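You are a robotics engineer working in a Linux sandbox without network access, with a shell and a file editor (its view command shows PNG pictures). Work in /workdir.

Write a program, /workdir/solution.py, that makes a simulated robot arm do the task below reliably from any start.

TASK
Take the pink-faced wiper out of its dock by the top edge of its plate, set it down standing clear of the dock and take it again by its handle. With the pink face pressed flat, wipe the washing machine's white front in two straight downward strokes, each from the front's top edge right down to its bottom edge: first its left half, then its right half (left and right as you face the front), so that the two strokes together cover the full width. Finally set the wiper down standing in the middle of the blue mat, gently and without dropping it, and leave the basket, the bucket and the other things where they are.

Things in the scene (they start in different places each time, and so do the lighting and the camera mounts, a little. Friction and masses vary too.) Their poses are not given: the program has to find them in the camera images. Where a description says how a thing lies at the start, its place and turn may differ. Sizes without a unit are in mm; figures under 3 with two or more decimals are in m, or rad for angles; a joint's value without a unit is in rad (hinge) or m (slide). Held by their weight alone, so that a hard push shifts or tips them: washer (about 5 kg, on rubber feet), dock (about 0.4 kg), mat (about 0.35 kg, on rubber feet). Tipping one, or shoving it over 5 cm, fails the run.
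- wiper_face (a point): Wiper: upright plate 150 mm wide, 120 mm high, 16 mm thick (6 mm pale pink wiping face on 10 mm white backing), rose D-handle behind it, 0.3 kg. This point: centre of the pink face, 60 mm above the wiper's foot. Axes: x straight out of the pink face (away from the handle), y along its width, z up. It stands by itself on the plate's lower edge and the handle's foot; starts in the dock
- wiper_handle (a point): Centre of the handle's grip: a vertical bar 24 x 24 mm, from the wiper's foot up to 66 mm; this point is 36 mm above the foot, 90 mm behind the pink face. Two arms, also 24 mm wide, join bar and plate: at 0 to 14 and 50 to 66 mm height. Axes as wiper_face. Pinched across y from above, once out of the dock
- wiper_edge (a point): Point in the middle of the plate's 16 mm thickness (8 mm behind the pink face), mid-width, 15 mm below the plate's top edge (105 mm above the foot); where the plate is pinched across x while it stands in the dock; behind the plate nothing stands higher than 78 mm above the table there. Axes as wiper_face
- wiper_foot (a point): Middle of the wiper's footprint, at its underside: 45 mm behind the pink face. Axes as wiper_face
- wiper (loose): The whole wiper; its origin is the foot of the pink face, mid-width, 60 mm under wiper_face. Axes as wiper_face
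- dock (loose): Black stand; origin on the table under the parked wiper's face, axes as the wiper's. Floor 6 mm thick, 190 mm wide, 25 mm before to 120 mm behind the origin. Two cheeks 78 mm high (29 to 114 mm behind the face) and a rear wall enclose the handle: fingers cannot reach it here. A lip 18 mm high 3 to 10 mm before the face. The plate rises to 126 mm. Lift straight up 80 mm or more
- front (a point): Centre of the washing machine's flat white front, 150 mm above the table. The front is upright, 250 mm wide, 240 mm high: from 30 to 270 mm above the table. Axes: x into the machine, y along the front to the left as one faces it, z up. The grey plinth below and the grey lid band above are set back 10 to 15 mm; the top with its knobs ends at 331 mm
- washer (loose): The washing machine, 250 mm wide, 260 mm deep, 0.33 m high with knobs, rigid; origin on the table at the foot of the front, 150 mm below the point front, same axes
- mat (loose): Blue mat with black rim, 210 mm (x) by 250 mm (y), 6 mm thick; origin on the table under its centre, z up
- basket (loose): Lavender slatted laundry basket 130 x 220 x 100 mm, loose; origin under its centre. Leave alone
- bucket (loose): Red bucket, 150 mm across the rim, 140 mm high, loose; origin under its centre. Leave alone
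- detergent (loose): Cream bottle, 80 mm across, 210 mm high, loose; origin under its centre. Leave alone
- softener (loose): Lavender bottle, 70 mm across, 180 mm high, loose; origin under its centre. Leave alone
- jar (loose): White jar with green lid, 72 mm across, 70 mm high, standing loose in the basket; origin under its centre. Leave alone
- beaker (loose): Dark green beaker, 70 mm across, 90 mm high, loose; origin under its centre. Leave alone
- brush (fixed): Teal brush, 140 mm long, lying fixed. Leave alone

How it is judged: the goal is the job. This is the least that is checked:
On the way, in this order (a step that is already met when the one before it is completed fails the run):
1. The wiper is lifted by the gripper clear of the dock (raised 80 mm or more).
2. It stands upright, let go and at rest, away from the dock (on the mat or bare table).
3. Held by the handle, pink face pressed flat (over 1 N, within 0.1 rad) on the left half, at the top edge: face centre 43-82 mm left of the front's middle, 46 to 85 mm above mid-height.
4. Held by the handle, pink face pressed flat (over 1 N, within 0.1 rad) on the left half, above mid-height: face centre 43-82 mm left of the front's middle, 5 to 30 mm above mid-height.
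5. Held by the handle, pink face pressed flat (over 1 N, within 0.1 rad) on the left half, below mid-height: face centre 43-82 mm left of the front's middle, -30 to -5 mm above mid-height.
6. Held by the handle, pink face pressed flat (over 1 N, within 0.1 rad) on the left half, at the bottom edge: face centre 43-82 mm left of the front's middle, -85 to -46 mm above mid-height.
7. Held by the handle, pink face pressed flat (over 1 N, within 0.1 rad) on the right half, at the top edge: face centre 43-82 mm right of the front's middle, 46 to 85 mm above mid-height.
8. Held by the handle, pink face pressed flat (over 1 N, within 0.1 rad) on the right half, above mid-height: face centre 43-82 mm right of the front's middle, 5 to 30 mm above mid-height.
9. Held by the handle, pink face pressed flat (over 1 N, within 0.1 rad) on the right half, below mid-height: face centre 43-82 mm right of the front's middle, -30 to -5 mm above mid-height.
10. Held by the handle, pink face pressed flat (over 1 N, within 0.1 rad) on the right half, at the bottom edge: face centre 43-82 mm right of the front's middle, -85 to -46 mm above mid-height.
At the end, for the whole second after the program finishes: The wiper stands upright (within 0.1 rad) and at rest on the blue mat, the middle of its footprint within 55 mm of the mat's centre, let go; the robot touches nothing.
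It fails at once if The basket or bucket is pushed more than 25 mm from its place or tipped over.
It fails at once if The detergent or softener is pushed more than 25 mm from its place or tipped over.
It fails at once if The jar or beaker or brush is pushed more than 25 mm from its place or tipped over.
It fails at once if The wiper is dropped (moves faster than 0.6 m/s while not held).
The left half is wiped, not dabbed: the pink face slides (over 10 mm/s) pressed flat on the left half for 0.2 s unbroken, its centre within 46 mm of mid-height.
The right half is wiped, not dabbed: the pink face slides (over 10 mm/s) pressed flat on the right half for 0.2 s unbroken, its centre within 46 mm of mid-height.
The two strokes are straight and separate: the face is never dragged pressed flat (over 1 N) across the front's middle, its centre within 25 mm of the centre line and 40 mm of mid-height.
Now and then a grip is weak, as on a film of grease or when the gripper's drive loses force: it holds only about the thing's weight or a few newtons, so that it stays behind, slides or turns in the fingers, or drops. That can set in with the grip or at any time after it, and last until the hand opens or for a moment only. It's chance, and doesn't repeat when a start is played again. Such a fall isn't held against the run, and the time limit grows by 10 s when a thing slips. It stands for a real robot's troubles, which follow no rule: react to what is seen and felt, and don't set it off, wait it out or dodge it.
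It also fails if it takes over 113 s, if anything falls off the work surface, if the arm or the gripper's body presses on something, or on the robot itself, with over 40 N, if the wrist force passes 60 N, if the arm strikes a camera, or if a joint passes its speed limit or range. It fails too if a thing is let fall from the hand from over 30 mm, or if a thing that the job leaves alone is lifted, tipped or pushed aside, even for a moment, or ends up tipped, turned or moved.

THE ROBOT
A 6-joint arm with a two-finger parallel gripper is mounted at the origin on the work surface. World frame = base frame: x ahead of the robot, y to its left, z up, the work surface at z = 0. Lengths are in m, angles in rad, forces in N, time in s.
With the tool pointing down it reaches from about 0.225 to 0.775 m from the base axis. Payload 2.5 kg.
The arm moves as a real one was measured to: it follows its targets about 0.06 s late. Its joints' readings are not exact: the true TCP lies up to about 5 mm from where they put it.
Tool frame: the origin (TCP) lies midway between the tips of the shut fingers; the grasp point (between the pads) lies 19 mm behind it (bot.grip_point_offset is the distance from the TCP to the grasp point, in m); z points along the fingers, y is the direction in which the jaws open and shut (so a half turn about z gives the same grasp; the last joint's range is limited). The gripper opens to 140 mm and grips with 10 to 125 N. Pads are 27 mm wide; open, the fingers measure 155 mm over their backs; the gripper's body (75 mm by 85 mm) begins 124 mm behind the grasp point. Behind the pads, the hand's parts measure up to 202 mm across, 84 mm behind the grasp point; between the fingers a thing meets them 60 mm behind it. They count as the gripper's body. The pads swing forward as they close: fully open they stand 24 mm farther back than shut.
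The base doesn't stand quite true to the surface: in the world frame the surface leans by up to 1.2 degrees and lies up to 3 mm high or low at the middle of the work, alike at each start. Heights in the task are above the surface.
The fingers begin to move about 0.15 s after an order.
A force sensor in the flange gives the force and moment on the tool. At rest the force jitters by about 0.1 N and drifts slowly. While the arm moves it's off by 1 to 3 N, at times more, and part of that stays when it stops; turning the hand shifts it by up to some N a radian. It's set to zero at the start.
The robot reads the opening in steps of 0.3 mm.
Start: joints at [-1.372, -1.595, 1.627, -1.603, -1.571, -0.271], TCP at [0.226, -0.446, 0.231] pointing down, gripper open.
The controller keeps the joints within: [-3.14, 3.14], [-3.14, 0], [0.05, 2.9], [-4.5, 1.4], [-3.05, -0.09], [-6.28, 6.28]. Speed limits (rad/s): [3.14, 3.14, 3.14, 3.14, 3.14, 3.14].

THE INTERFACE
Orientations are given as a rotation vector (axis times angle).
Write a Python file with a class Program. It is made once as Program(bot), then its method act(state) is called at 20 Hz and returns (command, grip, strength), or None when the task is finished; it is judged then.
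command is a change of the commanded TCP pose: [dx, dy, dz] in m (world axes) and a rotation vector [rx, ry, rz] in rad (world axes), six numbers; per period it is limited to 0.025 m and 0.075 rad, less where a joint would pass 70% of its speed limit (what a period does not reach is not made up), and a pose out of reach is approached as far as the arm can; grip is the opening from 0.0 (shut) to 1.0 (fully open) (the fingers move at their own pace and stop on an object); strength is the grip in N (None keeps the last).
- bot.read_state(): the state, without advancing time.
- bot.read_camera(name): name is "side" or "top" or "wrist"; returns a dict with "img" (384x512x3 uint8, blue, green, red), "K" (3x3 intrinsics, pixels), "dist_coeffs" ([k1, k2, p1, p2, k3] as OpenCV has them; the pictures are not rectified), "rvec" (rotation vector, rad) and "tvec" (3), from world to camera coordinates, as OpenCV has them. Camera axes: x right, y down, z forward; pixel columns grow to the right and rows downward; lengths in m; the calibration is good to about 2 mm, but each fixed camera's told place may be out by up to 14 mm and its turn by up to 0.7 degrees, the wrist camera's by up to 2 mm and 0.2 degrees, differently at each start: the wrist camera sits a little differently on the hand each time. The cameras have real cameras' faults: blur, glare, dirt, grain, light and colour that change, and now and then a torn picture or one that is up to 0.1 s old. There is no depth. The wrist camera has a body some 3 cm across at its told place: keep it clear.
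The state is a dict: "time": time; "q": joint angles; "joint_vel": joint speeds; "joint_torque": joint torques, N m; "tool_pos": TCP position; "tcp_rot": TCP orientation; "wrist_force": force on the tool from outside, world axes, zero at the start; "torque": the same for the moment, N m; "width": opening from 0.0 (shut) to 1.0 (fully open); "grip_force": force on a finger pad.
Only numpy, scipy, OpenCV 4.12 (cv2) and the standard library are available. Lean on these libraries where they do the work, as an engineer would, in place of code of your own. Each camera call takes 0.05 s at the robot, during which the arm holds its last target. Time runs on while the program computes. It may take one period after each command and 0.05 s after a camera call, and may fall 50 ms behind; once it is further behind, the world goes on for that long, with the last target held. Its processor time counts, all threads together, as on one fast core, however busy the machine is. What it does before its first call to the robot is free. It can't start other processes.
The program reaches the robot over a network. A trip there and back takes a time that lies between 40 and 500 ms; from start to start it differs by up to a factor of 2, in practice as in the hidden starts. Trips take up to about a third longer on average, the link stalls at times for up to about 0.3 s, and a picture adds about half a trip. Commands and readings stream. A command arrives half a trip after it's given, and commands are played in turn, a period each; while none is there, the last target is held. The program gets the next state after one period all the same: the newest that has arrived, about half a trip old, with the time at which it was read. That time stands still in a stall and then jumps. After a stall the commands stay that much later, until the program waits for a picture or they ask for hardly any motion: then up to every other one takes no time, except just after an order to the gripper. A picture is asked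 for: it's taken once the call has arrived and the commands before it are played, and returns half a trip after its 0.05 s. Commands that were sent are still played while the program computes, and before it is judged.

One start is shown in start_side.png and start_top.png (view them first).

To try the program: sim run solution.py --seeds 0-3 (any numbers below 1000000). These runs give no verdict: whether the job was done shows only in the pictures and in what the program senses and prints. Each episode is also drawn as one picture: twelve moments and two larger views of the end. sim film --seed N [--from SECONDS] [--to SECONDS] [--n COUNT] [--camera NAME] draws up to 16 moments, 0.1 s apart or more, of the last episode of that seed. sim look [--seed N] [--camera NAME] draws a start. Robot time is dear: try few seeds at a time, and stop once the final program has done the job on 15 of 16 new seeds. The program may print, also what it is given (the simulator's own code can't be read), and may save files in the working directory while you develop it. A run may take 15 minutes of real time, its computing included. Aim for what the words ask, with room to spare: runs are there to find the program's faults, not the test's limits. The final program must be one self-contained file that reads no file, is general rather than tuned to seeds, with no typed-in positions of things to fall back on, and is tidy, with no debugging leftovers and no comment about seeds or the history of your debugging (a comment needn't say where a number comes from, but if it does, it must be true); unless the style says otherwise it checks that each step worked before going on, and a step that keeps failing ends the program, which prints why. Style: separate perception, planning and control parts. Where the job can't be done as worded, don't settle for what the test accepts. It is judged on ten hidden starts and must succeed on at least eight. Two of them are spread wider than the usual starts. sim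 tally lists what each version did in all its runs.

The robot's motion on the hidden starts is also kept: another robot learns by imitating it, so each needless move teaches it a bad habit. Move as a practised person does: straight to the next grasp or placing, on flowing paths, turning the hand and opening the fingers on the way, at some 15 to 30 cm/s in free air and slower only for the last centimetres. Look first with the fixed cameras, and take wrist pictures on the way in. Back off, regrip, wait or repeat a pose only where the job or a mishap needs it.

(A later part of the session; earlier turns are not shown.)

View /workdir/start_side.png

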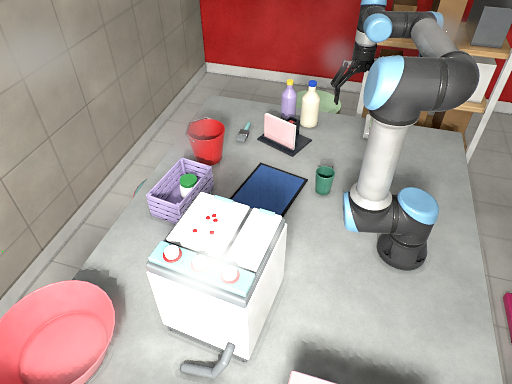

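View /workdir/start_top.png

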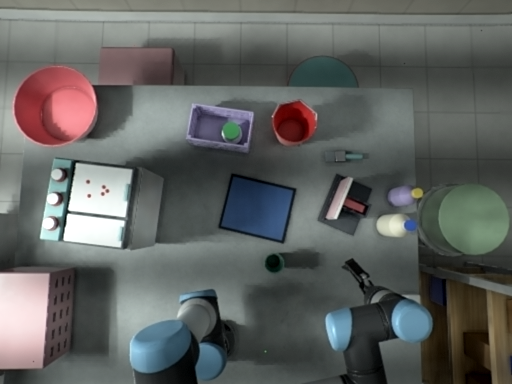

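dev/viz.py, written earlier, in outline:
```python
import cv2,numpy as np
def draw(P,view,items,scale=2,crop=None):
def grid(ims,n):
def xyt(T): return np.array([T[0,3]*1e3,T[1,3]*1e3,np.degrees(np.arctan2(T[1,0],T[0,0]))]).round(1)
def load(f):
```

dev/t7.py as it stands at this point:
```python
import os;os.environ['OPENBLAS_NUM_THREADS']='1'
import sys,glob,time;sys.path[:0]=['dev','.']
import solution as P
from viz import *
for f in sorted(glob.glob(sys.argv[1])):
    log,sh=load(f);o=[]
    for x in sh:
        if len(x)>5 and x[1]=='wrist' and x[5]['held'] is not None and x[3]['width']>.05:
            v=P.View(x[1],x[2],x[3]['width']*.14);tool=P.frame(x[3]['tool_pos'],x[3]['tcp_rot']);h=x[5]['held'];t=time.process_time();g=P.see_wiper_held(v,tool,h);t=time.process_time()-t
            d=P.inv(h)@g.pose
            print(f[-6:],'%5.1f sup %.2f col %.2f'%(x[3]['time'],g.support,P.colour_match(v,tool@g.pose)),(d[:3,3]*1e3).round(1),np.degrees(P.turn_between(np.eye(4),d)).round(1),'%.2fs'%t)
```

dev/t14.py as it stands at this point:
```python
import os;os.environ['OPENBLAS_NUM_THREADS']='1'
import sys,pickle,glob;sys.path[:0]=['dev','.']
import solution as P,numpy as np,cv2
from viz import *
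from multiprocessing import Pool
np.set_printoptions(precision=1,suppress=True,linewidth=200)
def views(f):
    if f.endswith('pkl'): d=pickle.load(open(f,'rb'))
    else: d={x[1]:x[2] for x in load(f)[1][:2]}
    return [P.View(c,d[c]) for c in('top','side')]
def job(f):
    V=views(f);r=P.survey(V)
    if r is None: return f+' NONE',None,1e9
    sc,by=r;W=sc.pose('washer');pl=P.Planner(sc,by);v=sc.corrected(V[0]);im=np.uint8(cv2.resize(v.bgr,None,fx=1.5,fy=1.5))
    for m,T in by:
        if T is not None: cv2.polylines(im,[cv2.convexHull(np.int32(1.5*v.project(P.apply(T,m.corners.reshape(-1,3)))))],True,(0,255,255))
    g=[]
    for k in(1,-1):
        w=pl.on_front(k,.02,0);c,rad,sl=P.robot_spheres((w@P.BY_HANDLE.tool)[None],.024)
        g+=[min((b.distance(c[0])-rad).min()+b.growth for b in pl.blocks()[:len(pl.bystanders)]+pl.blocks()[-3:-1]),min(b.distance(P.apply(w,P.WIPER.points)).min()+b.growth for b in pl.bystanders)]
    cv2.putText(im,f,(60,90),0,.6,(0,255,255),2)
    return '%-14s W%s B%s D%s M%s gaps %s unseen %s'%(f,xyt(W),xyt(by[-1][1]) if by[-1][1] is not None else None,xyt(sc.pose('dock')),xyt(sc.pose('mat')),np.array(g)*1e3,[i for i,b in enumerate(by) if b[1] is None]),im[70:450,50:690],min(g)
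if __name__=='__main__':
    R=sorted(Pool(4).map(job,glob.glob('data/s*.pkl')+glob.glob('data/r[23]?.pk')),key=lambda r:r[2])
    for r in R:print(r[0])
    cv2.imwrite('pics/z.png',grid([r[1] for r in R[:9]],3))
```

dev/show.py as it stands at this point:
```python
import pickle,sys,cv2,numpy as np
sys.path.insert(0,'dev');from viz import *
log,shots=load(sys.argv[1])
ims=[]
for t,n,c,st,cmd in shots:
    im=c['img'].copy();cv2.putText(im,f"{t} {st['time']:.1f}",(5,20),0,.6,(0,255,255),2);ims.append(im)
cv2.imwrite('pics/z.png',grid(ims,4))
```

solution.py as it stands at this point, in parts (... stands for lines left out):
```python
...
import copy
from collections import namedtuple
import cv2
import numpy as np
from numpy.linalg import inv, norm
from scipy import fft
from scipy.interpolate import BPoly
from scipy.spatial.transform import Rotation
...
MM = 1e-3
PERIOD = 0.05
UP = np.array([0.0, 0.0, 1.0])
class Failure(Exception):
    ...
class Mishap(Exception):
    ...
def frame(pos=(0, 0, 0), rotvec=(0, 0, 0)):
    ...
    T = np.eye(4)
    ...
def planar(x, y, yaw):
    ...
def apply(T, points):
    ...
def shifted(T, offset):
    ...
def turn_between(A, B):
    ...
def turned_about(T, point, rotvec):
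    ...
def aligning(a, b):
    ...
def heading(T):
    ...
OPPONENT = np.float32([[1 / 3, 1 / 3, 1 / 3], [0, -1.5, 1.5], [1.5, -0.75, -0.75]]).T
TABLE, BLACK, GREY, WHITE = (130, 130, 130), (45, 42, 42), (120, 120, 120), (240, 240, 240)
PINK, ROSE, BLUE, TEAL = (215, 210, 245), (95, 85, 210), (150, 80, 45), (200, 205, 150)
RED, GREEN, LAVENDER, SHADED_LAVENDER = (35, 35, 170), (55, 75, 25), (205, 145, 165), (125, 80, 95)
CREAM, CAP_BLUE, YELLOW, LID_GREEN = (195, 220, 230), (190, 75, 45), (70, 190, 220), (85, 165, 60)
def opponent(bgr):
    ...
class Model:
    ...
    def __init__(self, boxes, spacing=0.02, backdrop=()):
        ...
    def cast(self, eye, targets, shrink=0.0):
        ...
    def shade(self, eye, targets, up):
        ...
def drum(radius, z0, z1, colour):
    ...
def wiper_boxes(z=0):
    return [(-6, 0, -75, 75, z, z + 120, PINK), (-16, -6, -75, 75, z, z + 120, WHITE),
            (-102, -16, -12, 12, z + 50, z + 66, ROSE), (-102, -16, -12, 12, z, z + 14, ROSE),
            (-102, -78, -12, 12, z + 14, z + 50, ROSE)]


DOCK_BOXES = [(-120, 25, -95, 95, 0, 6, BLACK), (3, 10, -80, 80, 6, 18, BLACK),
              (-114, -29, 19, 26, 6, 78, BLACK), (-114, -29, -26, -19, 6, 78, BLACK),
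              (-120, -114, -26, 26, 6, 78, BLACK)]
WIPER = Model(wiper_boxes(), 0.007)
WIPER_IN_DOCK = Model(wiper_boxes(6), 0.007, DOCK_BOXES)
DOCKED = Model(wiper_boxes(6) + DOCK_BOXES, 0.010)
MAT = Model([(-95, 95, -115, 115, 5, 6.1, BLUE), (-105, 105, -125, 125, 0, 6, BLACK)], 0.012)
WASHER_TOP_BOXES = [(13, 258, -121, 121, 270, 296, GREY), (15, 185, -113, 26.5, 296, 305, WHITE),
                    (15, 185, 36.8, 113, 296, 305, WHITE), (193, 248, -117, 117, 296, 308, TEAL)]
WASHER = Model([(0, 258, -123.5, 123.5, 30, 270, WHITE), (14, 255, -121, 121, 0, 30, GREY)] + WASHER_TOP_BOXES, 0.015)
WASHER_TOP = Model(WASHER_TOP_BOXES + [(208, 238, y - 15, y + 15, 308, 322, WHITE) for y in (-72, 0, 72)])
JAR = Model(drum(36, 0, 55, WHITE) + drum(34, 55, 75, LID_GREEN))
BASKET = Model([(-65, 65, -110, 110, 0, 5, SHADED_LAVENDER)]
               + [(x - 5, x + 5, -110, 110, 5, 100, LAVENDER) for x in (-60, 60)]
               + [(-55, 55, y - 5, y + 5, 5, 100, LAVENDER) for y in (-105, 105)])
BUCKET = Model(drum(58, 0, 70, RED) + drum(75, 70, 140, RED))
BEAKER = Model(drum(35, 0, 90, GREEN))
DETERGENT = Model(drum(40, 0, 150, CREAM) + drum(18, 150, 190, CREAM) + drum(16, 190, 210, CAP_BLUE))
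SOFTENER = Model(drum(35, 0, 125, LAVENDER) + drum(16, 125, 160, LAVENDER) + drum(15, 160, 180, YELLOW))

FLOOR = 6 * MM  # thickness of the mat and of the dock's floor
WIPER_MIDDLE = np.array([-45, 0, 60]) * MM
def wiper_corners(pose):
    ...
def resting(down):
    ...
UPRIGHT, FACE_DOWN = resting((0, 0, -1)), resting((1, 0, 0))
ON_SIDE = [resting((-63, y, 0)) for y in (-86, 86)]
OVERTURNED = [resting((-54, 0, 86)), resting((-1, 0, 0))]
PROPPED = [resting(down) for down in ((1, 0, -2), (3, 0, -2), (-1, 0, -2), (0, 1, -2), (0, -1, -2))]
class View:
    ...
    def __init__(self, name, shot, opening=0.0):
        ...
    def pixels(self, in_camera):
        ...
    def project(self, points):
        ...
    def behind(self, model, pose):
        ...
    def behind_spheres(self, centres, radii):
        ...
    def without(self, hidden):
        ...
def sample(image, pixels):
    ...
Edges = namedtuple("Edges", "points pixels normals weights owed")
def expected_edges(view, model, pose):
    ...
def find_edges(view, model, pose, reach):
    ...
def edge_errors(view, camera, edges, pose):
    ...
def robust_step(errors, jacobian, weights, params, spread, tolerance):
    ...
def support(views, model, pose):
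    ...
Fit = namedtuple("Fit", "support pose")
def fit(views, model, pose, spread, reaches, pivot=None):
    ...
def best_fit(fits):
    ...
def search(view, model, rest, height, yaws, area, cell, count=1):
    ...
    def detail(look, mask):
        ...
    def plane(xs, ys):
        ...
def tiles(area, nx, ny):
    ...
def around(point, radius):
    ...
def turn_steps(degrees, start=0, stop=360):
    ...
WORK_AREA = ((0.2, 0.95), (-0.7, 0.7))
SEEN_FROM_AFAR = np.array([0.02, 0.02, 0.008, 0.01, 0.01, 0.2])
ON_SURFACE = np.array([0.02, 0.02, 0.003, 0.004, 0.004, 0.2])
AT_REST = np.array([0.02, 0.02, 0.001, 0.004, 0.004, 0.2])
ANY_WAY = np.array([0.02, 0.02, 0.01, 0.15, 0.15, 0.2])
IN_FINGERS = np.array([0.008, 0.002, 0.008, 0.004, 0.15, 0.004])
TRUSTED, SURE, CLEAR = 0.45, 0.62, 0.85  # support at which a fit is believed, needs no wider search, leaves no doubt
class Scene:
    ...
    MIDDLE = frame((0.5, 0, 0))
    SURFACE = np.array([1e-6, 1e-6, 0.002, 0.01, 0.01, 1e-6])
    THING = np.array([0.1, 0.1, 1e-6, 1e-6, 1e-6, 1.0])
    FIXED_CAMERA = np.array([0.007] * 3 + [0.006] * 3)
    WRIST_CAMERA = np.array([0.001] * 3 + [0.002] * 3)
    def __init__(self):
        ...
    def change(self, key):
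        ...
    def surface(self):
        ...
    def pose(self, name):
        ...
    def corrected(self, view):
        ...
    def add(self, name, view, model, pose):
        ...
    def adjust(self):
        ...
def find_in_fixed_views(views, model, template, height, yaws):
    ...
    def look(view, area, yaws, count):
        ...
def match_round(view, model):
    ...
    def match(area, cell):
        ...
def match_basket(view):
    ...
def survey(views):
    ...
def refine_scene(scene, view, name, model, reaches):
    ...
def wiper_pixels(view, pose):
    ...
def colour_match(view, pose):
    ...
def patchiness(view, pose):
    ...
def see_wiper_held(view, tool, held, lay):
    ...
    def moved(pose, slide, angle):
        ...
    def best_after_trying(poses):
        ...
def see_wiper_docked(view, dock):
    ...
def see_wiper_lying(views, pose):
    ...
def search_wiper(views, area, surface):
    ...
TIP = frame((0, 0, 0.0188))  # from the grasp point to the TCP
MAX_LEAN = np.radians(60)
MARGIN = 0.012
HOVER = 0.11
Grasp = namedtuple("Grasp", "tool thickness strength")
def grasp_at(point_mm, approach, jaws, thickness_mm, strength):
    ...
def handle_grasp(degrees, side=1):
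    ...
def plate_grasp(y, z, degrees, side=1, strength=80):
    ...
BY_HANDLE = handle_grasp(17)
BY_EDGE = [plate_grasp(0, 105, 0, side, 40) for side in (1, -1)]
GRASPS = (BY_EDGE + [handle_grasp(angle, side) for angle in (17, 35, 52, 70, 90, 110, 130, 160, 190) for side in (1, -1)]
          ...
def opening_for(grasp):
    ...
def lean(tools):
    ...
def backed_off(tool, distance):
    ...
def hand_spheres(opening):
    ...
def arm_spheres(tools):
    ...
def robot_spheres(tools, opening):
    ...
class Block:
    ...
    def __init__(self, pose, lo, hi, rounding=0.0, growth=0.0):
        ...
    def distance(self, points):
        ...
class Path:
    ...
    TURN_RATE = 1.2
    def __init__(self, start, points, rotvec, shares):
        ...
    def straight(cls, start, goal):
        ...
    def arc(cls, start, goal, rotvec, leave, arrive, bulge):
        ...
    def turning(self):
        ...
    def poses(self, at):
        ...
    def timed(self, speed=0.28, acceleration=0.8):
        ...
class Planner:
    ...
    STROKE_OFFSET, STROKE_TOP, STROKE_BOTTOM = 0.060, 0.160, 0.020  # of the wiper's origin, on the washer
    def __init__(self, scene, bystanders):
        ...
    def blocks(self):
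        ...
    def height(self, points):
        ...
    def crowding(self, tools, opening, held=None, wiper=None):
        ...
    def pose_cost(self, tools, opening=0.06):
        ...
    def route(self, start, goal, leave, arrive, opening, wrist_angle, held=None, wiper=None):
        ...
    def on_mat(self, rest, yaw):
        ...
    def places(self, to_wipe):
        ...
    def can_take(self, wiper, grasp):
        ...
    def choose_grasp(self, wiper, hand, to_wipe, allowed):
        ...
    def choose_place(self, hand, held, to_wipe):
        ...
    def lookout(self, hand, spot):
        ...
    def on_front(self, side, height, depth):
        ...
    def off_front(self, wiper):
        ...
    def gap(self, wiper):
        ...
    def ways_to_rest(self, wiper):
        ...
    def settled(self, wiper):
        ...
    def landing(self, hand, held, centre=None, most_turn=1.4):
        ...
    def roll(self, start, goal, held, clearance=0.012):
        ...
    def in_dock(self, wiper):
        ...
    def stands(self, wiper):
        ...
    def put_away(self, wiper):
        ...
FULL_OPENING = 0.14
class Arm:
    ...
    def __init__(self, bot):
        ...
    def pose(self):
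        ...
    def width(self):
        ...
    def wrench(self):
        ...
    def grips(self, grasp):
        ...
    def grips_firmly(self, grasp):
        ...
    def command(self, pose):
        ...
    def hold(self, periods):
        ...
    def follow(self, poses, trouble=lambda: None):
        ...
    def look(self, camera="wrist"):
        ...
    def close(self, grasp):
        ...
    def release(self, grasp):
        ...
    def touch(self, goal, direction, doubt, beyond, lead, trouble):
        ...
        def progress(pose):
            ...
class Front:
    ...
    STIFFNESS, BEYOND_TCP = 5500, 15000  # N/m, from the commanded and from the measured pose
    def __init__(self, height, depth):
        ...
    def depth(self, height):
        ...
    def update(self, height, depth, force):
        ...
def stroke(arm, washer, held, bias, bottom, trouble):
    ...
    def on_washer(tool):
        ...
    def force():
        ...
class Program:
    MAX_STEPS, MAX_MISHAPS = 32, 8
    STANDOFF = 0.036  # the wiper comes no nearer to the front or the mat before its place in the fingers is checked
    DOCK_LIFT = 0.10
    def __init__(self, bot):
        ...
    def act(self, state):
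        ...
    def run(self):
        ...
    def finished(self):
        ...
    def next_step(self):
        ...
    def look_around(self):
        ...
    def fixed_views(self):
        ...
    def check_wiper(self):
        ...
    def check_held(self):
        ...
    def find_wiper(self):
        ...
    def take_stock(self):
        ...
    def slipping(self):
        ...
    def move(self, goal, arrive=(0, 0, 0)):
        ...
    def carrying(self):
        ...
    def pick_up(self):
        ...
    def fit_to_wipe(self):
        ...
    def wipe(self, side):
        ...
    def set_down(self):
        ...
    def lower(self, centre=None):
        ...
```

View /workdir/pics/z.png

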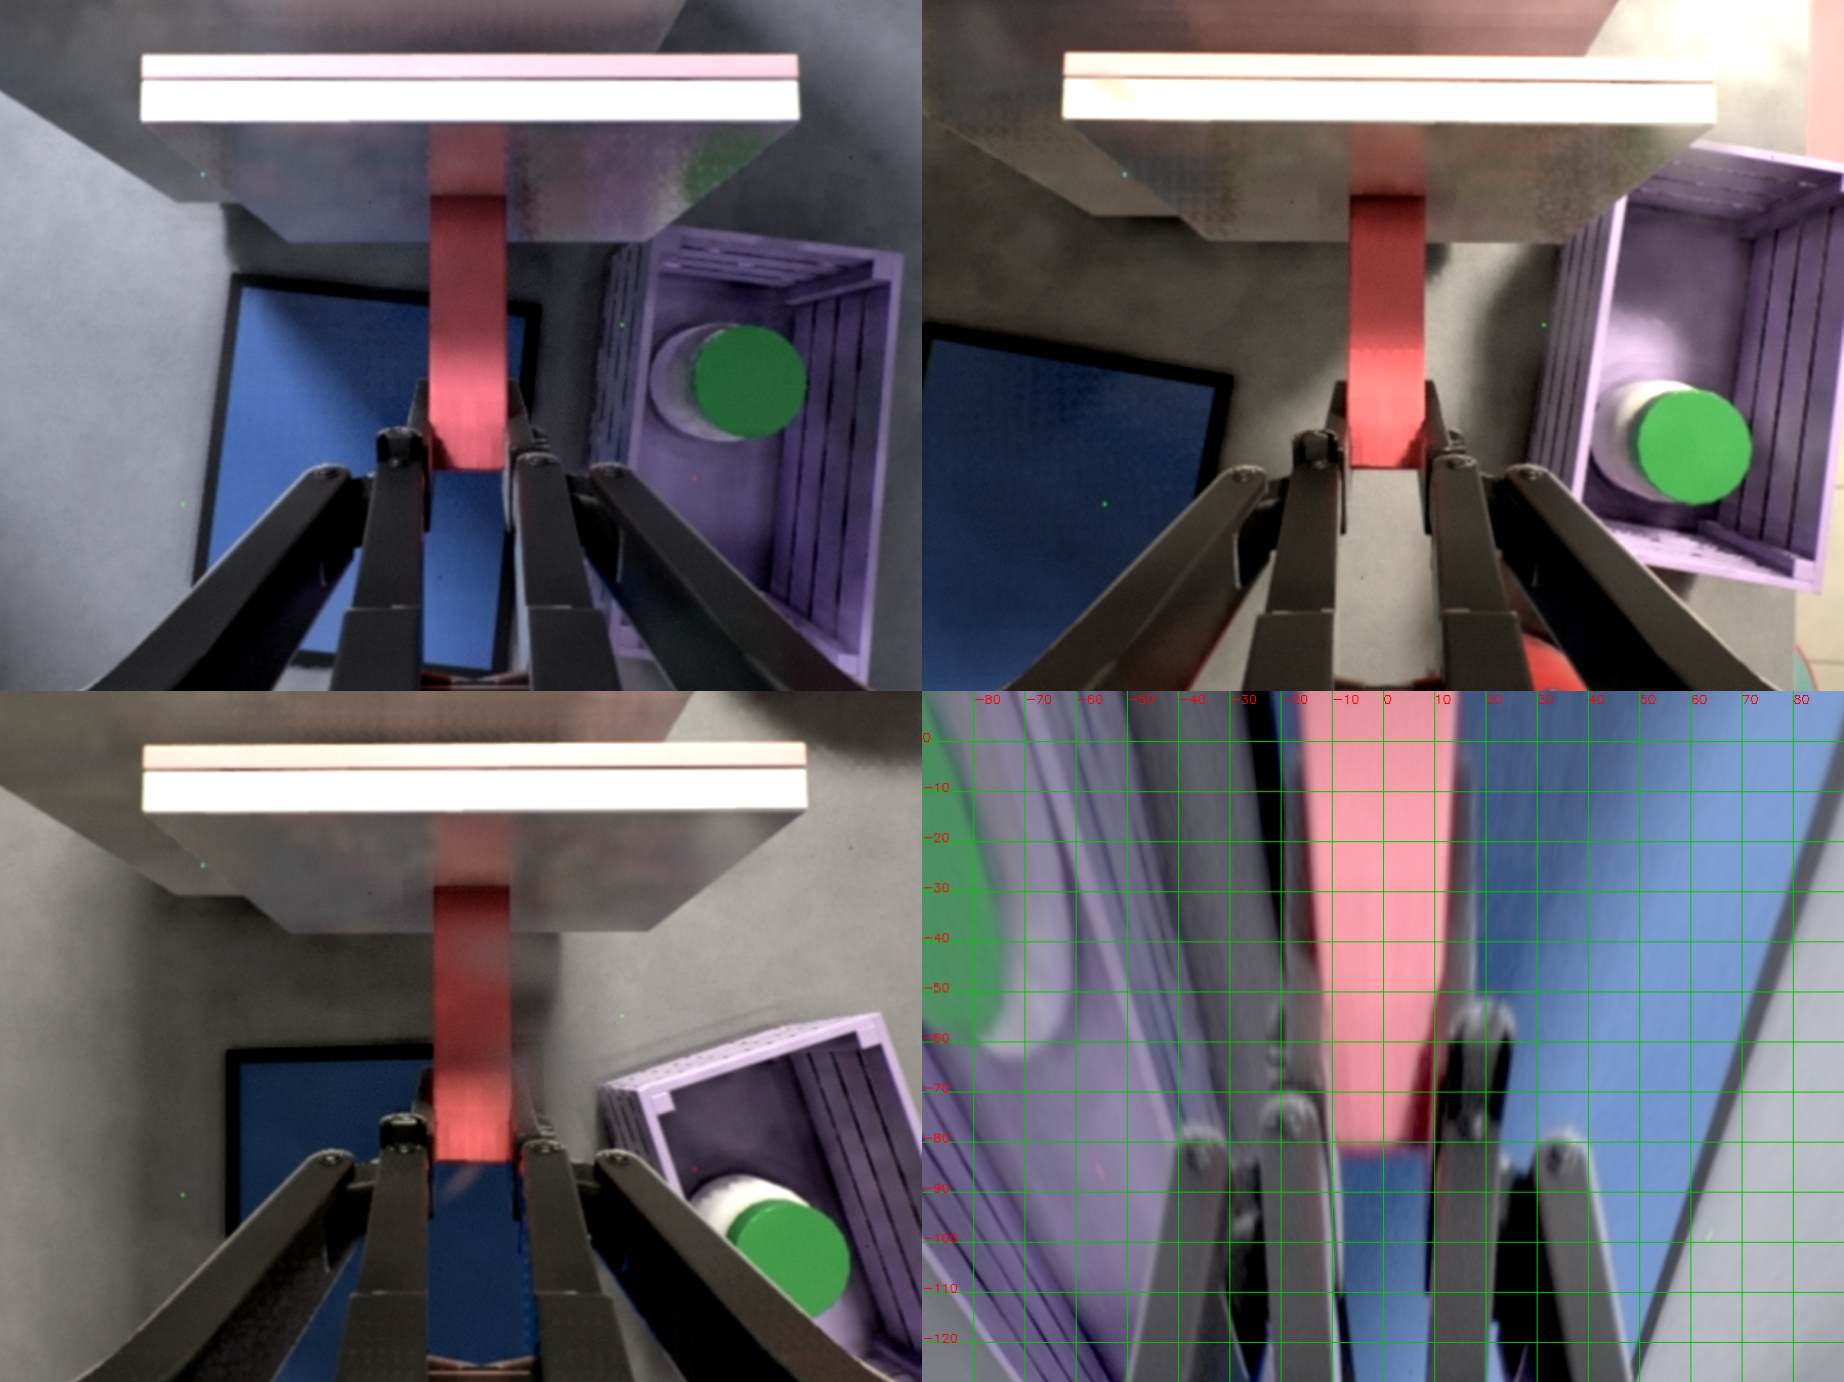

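```bash
cd /workdir && cp solution.py dev/v12.py && python3 - <<'E'
s=open('solution.py').read()
s=s.replace("""               + [(x - 5, x + 5, -110, 110, 5, 100, LAVENDER) for x in (-60, 60)]
               + [(-55, 55, y - 5, y + 5, 5, 100, LAVENDER) for y in (-105, 105)])""","""               + [(x - 3, x + 3, -110, 110, 5, 100, LAVENDER) for x in (-62, 62)]
               + [(-59, 59, y - 3, y + 3, 5, 100, LAVENDER) for y in (-107, 107)], 0.012)""")
open('solution.py','w').write(s)
E
cat > dev/t16.py <<'E'
import os;os.environ['OPENBLAS_NUM_THREADS']='1'
import sys,pickle,glob;sys.path[:0]=['dev','.']
import solution as P,numpy as np,cv2
from viz import *
from t14 import views
from multiprocessing import Pool
np.set_printoptions(precision=1,suppress=True,linewidth=200)
def job(f):
    V=views(f);sc,by=P.survey(V);B=by[-1][1]
    if B is None: return f+' none',[]
    B=sc.surface@B;v=sc.corrected(V[0]).behind(P.WASHER,sc.pose('washer'));g=P.fit([v],P.BASKET,B,P.AT_REST,(4,3,2));o='%s T%s fit %.2f %s'%(f,xyt(B),g.support,xyt(g.pose)-xyt(B));ims=[]
    if f.endswith('pk'):
        log,sh=load(f)
        for x in sh:
            if x[1]=='wrist' and x[5]['held'] is not None and x[3]['tool_pos'][2]>.16 and x[3]['grip_force']>60:
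                tool=P.frame(x[3]['tool_pos'],x[3]['tcp_rot']);w=P.View(x[1],x[2],x[3]['width']*.14).behind(P.WIPER,tool@x[5]['held'])
                h=P.fit([w],P.BASKET,g.pose,P.AT_REST,(10,6,3,2));n=len(P.expected_edges(w,P.BASKET,h.pose)[0])
                if n>50:o+=' | n%d %.2f %s'%(n,h.support,xyt(h.pose)-xyt(g.pose));ims=[draw(P,w,[(P.BASKET,h.pose)],1.25)]
    return o,ims
if __name__=='__main__':
    R=Pool(4).map(job,sorted(glob.glob('data/r[23]?.pk'))+['data/r4.pk']+sorted(glob.glob('data/s*.pkl')))
    for r in R:print(r[0])
    cv2.imwrite('pics/z.png',grid(sum([r[1] for r in R],[])[:9],3))
E
python3 dev/t16.py
```

View /workdir/pics/z.png

```text
data/r20.pk T[792. -43. 171.] fit 0.76 [ -5.  -15.5   2.4]
data/r21.pk T[844. 109.   9.] fit 0.70 [-2.2 -1.9 -0.7] | n110 0.63 [-0.1 -6.1  0.7]
data/r22.pk T[740.  56.   0.] fit 0.49 [4.2 4.4 3.5] | n105 0.35 [ 5.8 -4.8 -2. ] | n124 0.33 [ 1.4 -4.4  0.6]
data/r23.pk T[818. 113.  18.] fit 0.76 [ 0.7 -5.3  4.1] | n65 0.68 [ 9.6 -5.1 -1.5]
data/r24.pk T[800.  30.   0.] fit 0.71 [-0.9 -5.9  1. ] | n106 0.51 [-0.5 -1.5  0.6] | n103 0.51 [-0.5 -0.6  0.6]
data/r25.pk T[834.  -4. 171.] fit 0.46 [-0.4 -2.   2.5] | n85 0.70 [  6.5 -13.1   0.9] | n123 0.39 [ 3.9 -5.1  1.2]
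data/r26.pk T[771.  34. 171.] fit 0.64 [-3.2  3.1  2.2] | n64 0.20 [ 6.5 -1.5 -6.9] | n95 0.18 [ -0.8 -11.3   1.1]
data/r27.pk T[803.  43.  18.] fit 0.63 [ 4.1 -3.7 -2.7] | n52 0.71 [ 8.1 -1.5 -0.2] | n85 0.54 [ 3.3 -2.6 -0.2] | n82 0.54 [ 3.4 -2.7 -0.3]
data/r28.pk T[837.  97.   0.] fit 0.45 [ 5.8 -1.   5.2] | n110 0.48 [3.5 9.6 1.3]
data/r29.pk T[781.  28. 171.] fit 0.56 [ 5.3 -2.5  4.4] | n62 0.69 [  0.2 -16.8  -5.6]
data/r30.pk T[769.  20.  -0.] fit 0.62 [ 0.1 -1.2  0.2] | n73 0.43 [ 2.2 -9.3  0.7]
data/r31.pk T[790.  42.  27.] fit 0.58 [ 1.  -0.4 -2.2] | n88 0.54 [ 2.  -3.8  0.8] | n129 0.38 [ 3.3 -5.2  1. ]
data/r32.pk T[749.  27.   9.] fit 0.64 [ 2.1 -6.4  0.4] | n51 0.41 [-1.3 -1.1  1. ] | n89 0.11 [-1.5 -6.1 -3.8]
data/r33.pk T[808. -25. 162.] fit 0.56 [ 3.5 -2.1  1.3] | n100 0.80 [ 3.9 -3.5 -0.5]
data/r34.pk T[762.  18.   0.] fit 0.46 [ 2.8 -3.9 -3. ] | n65 0.67 [ 3.1 -8.2  0.5]
data/r4.pk T[846. 116.  -0.] fit 0.49 [ 1.4 -0.6 -3.1] | n83 0.61 [ 6.6 -5.9  2. ] | n140 0.64 [ 2.7 -6.1  0.6]
data/s0.pkl T[818. -14.   0.] fit 0.56 [ 1.8 -2.4 -1.2]
data/s1.pkl T[755.   5. 171.] fit 0.55 [-1.6 -3.5  1.8]
data/s10.pkl T[810.  54.   9.] fit 0.72 [-4.2 -5.9 -2.8]
data/s103.pkl T[808.  18.  18.] fit 0.54 [-0.6  0.  -1.2]
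data/s11.pkl T[819.  16. 171.] fit 0.45 [-4.1  0.1 -4.2]
data/s12.pkl T[747.  85.  -0.] fit 0.47 [5.2 0.1 4.4]
data/s13.pkl T[767.  10.  -0.] fit 0.57 [ 5.   3.4 -1.5]
data/s2.pkl T[793.   1. 162.] fit 0.61 [-1.1 -4.6 -1.7]
data/s3.pkl T[809.  43.   9.] fit 0.79 [-2.6 -2.3 -1.8]
data/s4.pkl T[846. 116.  -0.] fit 0.49 [ 1.4 -0.6 -3.1]
data/s40.pkl T[790. 108. 171.] fit 0.50 [ 3.1 -4.7  0. ]
data/s41.pkl T[816.  -2. 171.] fit 0.59 [ 0.6 -3.8 -4.2]
data/s42.pkl T[787. -38. 171.] fit 0.62 [-2.9 -4.2  3.2]
data/s43.pkl T[790.  46.   0.] fit 0.71 [-4.1 -0.6  1.8]
data/s44.pkl T[801.  47.   0.] fit 0.67 [ 3.7 -2.1  4.4]
data/s45.pkl T[812.  34.   0.] fit 0.50 [ 5.   2.3 -3.1]
data/s46.pkl T[856.  68.   0.] fit 0.70 [ 1.  -2.6  0.3]
data/s47.pkl none
data/s48.pkl T[826.  60. 171.] fit 0.56 [-2.2 -6.7  2.3]
data/s49.pkl T[751. -22.   9.] fit 0.65 [ 4.  -2.2  1. ]
data/s5.pkl T[808. -10.  -0.] fit 0.55 [-0.2 -2.  -3.4]
data/s50.pkl T[746.  14.   0.] fit 0.53 [ 1.   0.7 -1.8]
data/s51.pkl T[796. -36. 171.] fit 0.49 [ 4.4 -0.5 -0.3]
data/s52.pkl T[798. -40.   9.] fit 0.72 [-1.5 -1.2 -1. ]
data/s53.pkl T[800. 139.   9.] fit 0.71 [-0.2 -3.  -2.3]
data/s54.pkl T[772.  54. 171.] fit 0.50 [ 3.8 -5.3  6.1]
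data/s55.pkl T[827.   8.   9.] fit 0.60 [-3.3 -3.7  2.7]
data/s56.pkl T[775.  17.   9.] fit 0.54 [-0.6 -4.7 -0.5]
data/s57.pkl T[774. -37.   0.] fit 0.47 [ 0.9 -5.8 -4.1]
data/s58.pkl T[832.  56. 162.] fit 0.49 [ 3.8 -1.3  1.1]
data/s59.pkl T[805. -28. 162.] fit 0.49 [ 0.8 -4.4 -0.8]
data/s6.pkl T[818. -18.   9.] fit 0.63 [-2.6 -1.6  4.1]
data/s60.pkl T[812. -59. 162.] fit 0.68 [2.3 0.9 0.5]
data/s61.pkl T[699. 135.   9.] fit 0.51 [ 6.  -3.6  0. ]
data/s62.pkl T[818.  33.  18.] fit 0.65 [-0.6  2.3 -2.7]
data/s63.pkl T[755. -41.   9.] fit 0.61 [ 6.  -0.9  0.8]
data/s64.pkl T[754.  44.   9.] fit 0.55 [ 2.7 -2.3 -2.7]
data/s65.pkl T[774.  31.  18.] fit 0.66 [ 8.  -3.2 -0.5]
data/s66.pkl T[782.  -8.  -0.] fit 0.67 [-0.6 -7.2  1.5]
data/s67.pkl T[796.   1.  18.] fit 0.72 [ 1.5 -3.6 -2.9]
data/s68.pkl T[812.  55. 171.] fit 0.49 [ 0.8 -1.2  3.5]
data/s69.pkl T[792.  50. 171.] fit 0.52 [ 2.6 -0.8  0.6]
data/s7.pkl T[827.   0.   9.] fit 0.56 [-1.6 -4.7  0.8]
data/s70.pkl T[830.  83.  18.] fit 0.85 [-2.9 -2.1 -0.6]
data/s8.pkl T[779. -21. 162.] fit 0.53 [ 5.7 -5.2  4.9]
data/s9.pkl T[775.  16.   0.] fit 0.53 [ 6.4 -0.7  3.2]
```

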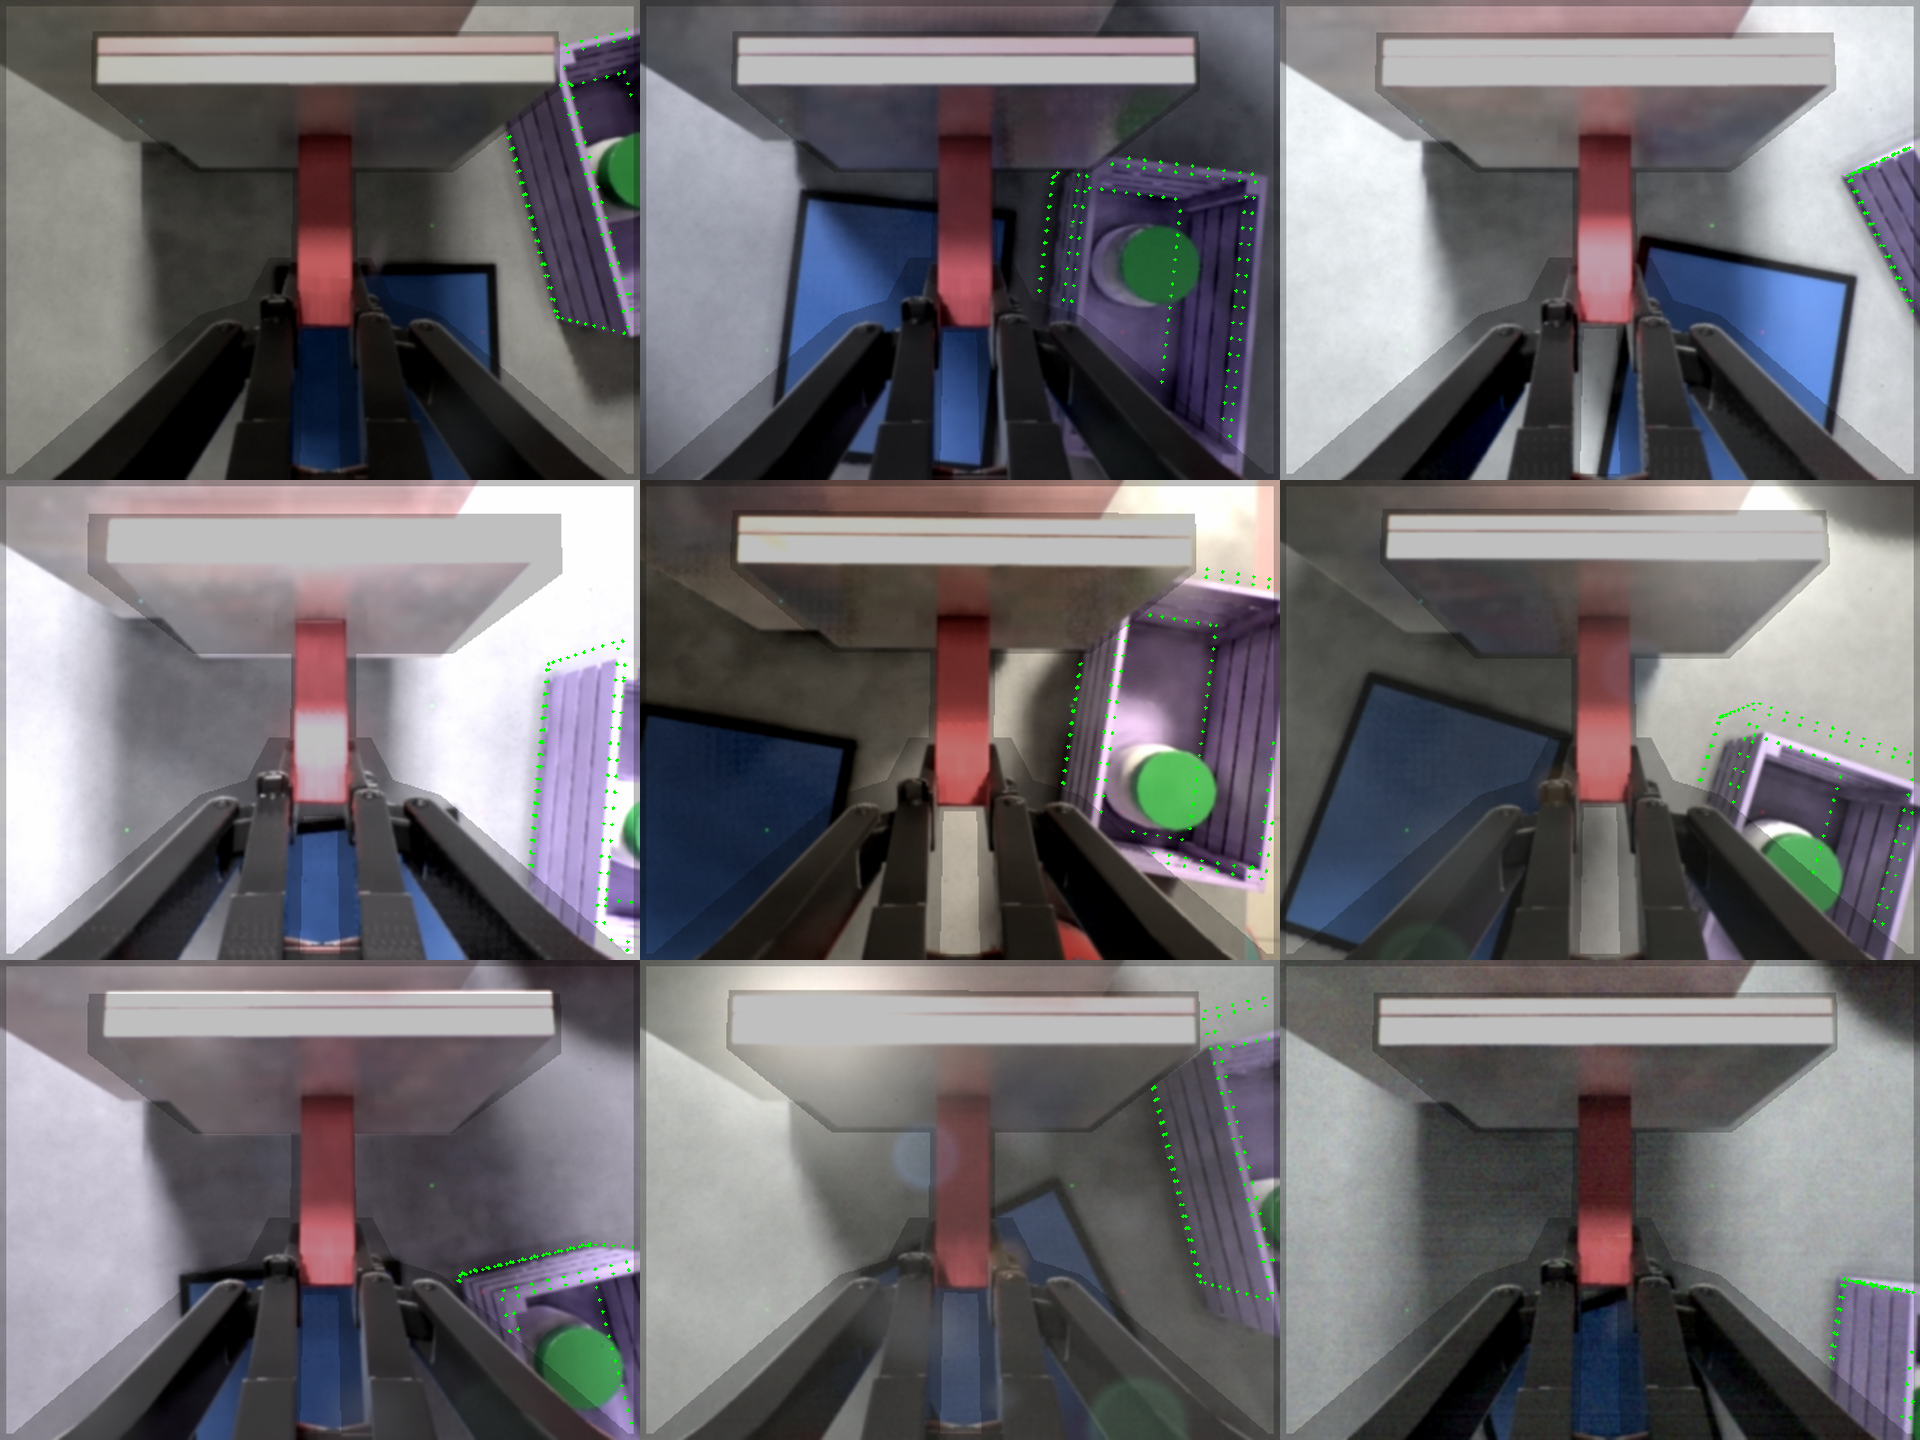

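```bash
cd /workdir && cp dev/v12.py solution.py && cat > dev/t16.py <<'E'
import os;os.environ['OPENBLAS_NUM_THREADS']='1'
import sys,pickle,glob;sys.path[:0]=['dev','.']
import solution as P,numpy as np,cv2
from viz import *
from t14 import views
from multiprocessing import Pool
np.set_printoptions(precision=1,suppress=True,linewidth=200)
def walls(z0,z1,c): return [(x-3,x+3,-110,110,z0,z1,c) for x in(-62,62)]+[(-59,59,y-3,y+3,z0,z1,c) for y in(-107,107)]
RIM=P.Model(walls(99,100,P.LAVENDER),.012,walls(0,99,P.SHADED_LAVENDER)+[(-65,65,-110,110,0,5,P.SHADED_LAVENDER)])
def multi(v,B,d,reach):
    F=[P.fit([v],RIM,B@P.planar(x,y,0),P.AT_REST,reach) for x in(-d,0,d) for y in(-d,0,d)]
    return P.best_fit(F)
def job(f):
    V=views(f);sc,by=P.survey(V);B=by[-1][1]
    if B is None: return f+' none',[],None
    B=sc.surface@B;v=sc.corrected(V[0]).behind(P.WASHER,sc.pose('washer'));g=multi(v,B,.006,(3,2));o='%s T%s fit %.2f %s'%(f,xyt(B),g.support,xyt(g.pose)-xyt(B));ims=[]
    if f.endswith('pk'):
        log,sh=load(f)
        for x in sh:
            if x[1]=='wrist' and x[5]['held'] is not None and x[3]['tool_pos'][2]>.16 and x[3]['grip_force']>60:
                tool=P.frame(x[3]['tool_pos'],x[3]['tcp_rot']);w=P.View(x[1],x[2],x[3]['width']*.14).behind(P.WIPER,tool@x[5]['held'])
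                h=multi(w,g.pose,.007,(6,3,2));n=len(P.expected_edges(w,RIM,h.pose)[0])
                if n>25:o+=' | n%d %.2f %s'%(n,h.support,xyt(h.pose)-xyt(g.pose));ims=[draw(P,w,[(RIM,h.pose)],1.25)]
    return o,ims,draw(P,v,[(RIM,g.pose)],4,320)
if __name__=='__main__':
    R=Pool(4).map(job,sorted(glob.glob('data/r[23]?.pk'))+['data/r4.pk']+['data/s%d.pkl'%s for s in(103,57,50,9,47,4)])
    for r in R:print(r[0])
    cv2.imwrite('pics/z.png',np.vstack([grid(sum([r[1] for r in R],[])[:9],3),grid([r[2] for r in R[-6:]],6)]))
E
python3 dev/t16.py
```

View /workdir/pics/z.png

```text
data/r20.pk T[785. -50. 171.] fit 0.74 [ 2.4 -8.2  2.6]
data/r21.pk T[844. 116.   9.] fit 0.78 [-2.6 -8.2 -0.6] | n68 0.87 [-1.4 -7.3  0.5]
data/r22.pk T[747.  56.   0.] fit 0.71 [-1.8  4.2  3.8] | n65 0.84 [ 9.6 -3.4  1. ] | n110 0.79 [11.1 -3.5  0.8]
data/r23.pk T[818. 113.  18.] fit 0.78 [ 0.9 -5.5  3.8]
data/r24.pk T[800.  30.   0.] fit 0.83 [-1.1 -6.3  1.4] | n67 0.84 [1.2 0.6 0.3] | n58 0.84 [ 1.4 -6.5  0.3]
data/r25.pk T[827.  -4. 171.] fit 0.81 [ 5.3 -2.8  2.7] | n31 0.81 [ 5.7 -3.   0.7] | n100 0.79 [  5.5 -13.1   0.7]
data/r26.pk T[771.  27. 171.] fit 0.79 [-4.9 -7.3  3.1] | n26 0.88 [12.   5.7  0.2] | n74 0.88 [ 11.9 -13.7   0.3]
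data/r27.pk T[803.  43.  18.] fit 0.82 [ 3.6 -4.3 -2.4] | n47 0.66 [-10.5   3.3  -0.9] | n46 0.69 [-10.7   3.6  -0.9]
data/r28.pk T[837.  97.   9.] fit 0.67 [ 4.6 -2.3 -2.6] | n65 0.69 [  3.9 -10.5   0. ]
data/r29.pk T[781.  28. 171.] fit 0.77 [ 5.5 -3.9  4.1]
data/r30.pk T[769.  24.  -0.] fit 0.84 [-1.7 -6.5  0.2] | n33 0.66 [ 3.2 -9.3  0. ]
data/r31.pk T[790.  42.  27.] fit 0.80 [-0.2 -0.7 -2.5] | n74 0.77 [ 2.7 -6.  -0.2]
data/r32.pk T[749.  27.   9.] fit 0.74 [ 2.4 -6.5  0.7] | n41 0.38 [-4.  -7.9 -0.2]
data/r33.pk T[808. -25. 162.] fit 0.74 [ 4.1 -2.9  0.7] | n55 0.89 [ 5.  -1.7  0.2]
data/r34.pk T[762.  18.   0.] fit 0.68 [ 0.  -4.4 -1.7] | n30 0.92 [ 7.  -7.4 -1.1]
data/r4.pk T[846. 116. 171.] fit 0.78 [ 0.  -1.6  6.4] | n47 0.66 [ 4.7 -7.4  1.3] | n122 0.80 [ 5.4 -4.7  0.6]
data/s103.pkl T[808.  18.  18.] fit 0.76 [-0.9  0.1 -1.7]
data/s57.pkl T[774. -44.   0.] fit 0.65 [ 0.4  0.9 -3.8]
data/s50.pkl T[746.  21.   0.] fit 0.79 [-0.3 -6.  -2.3]
data/s9.pkl T[775.  16.   0.] fit 0.73 [ 6.5 -1.5  2.8]
data/s47.pkl T[740.  48.   9.] fit 0.71 [ 2.7 -0.3 -2.9]
data/s4.pkl T[846. 116. 171.] fit 0.78 [ 0.  -1.6  6.4]
```

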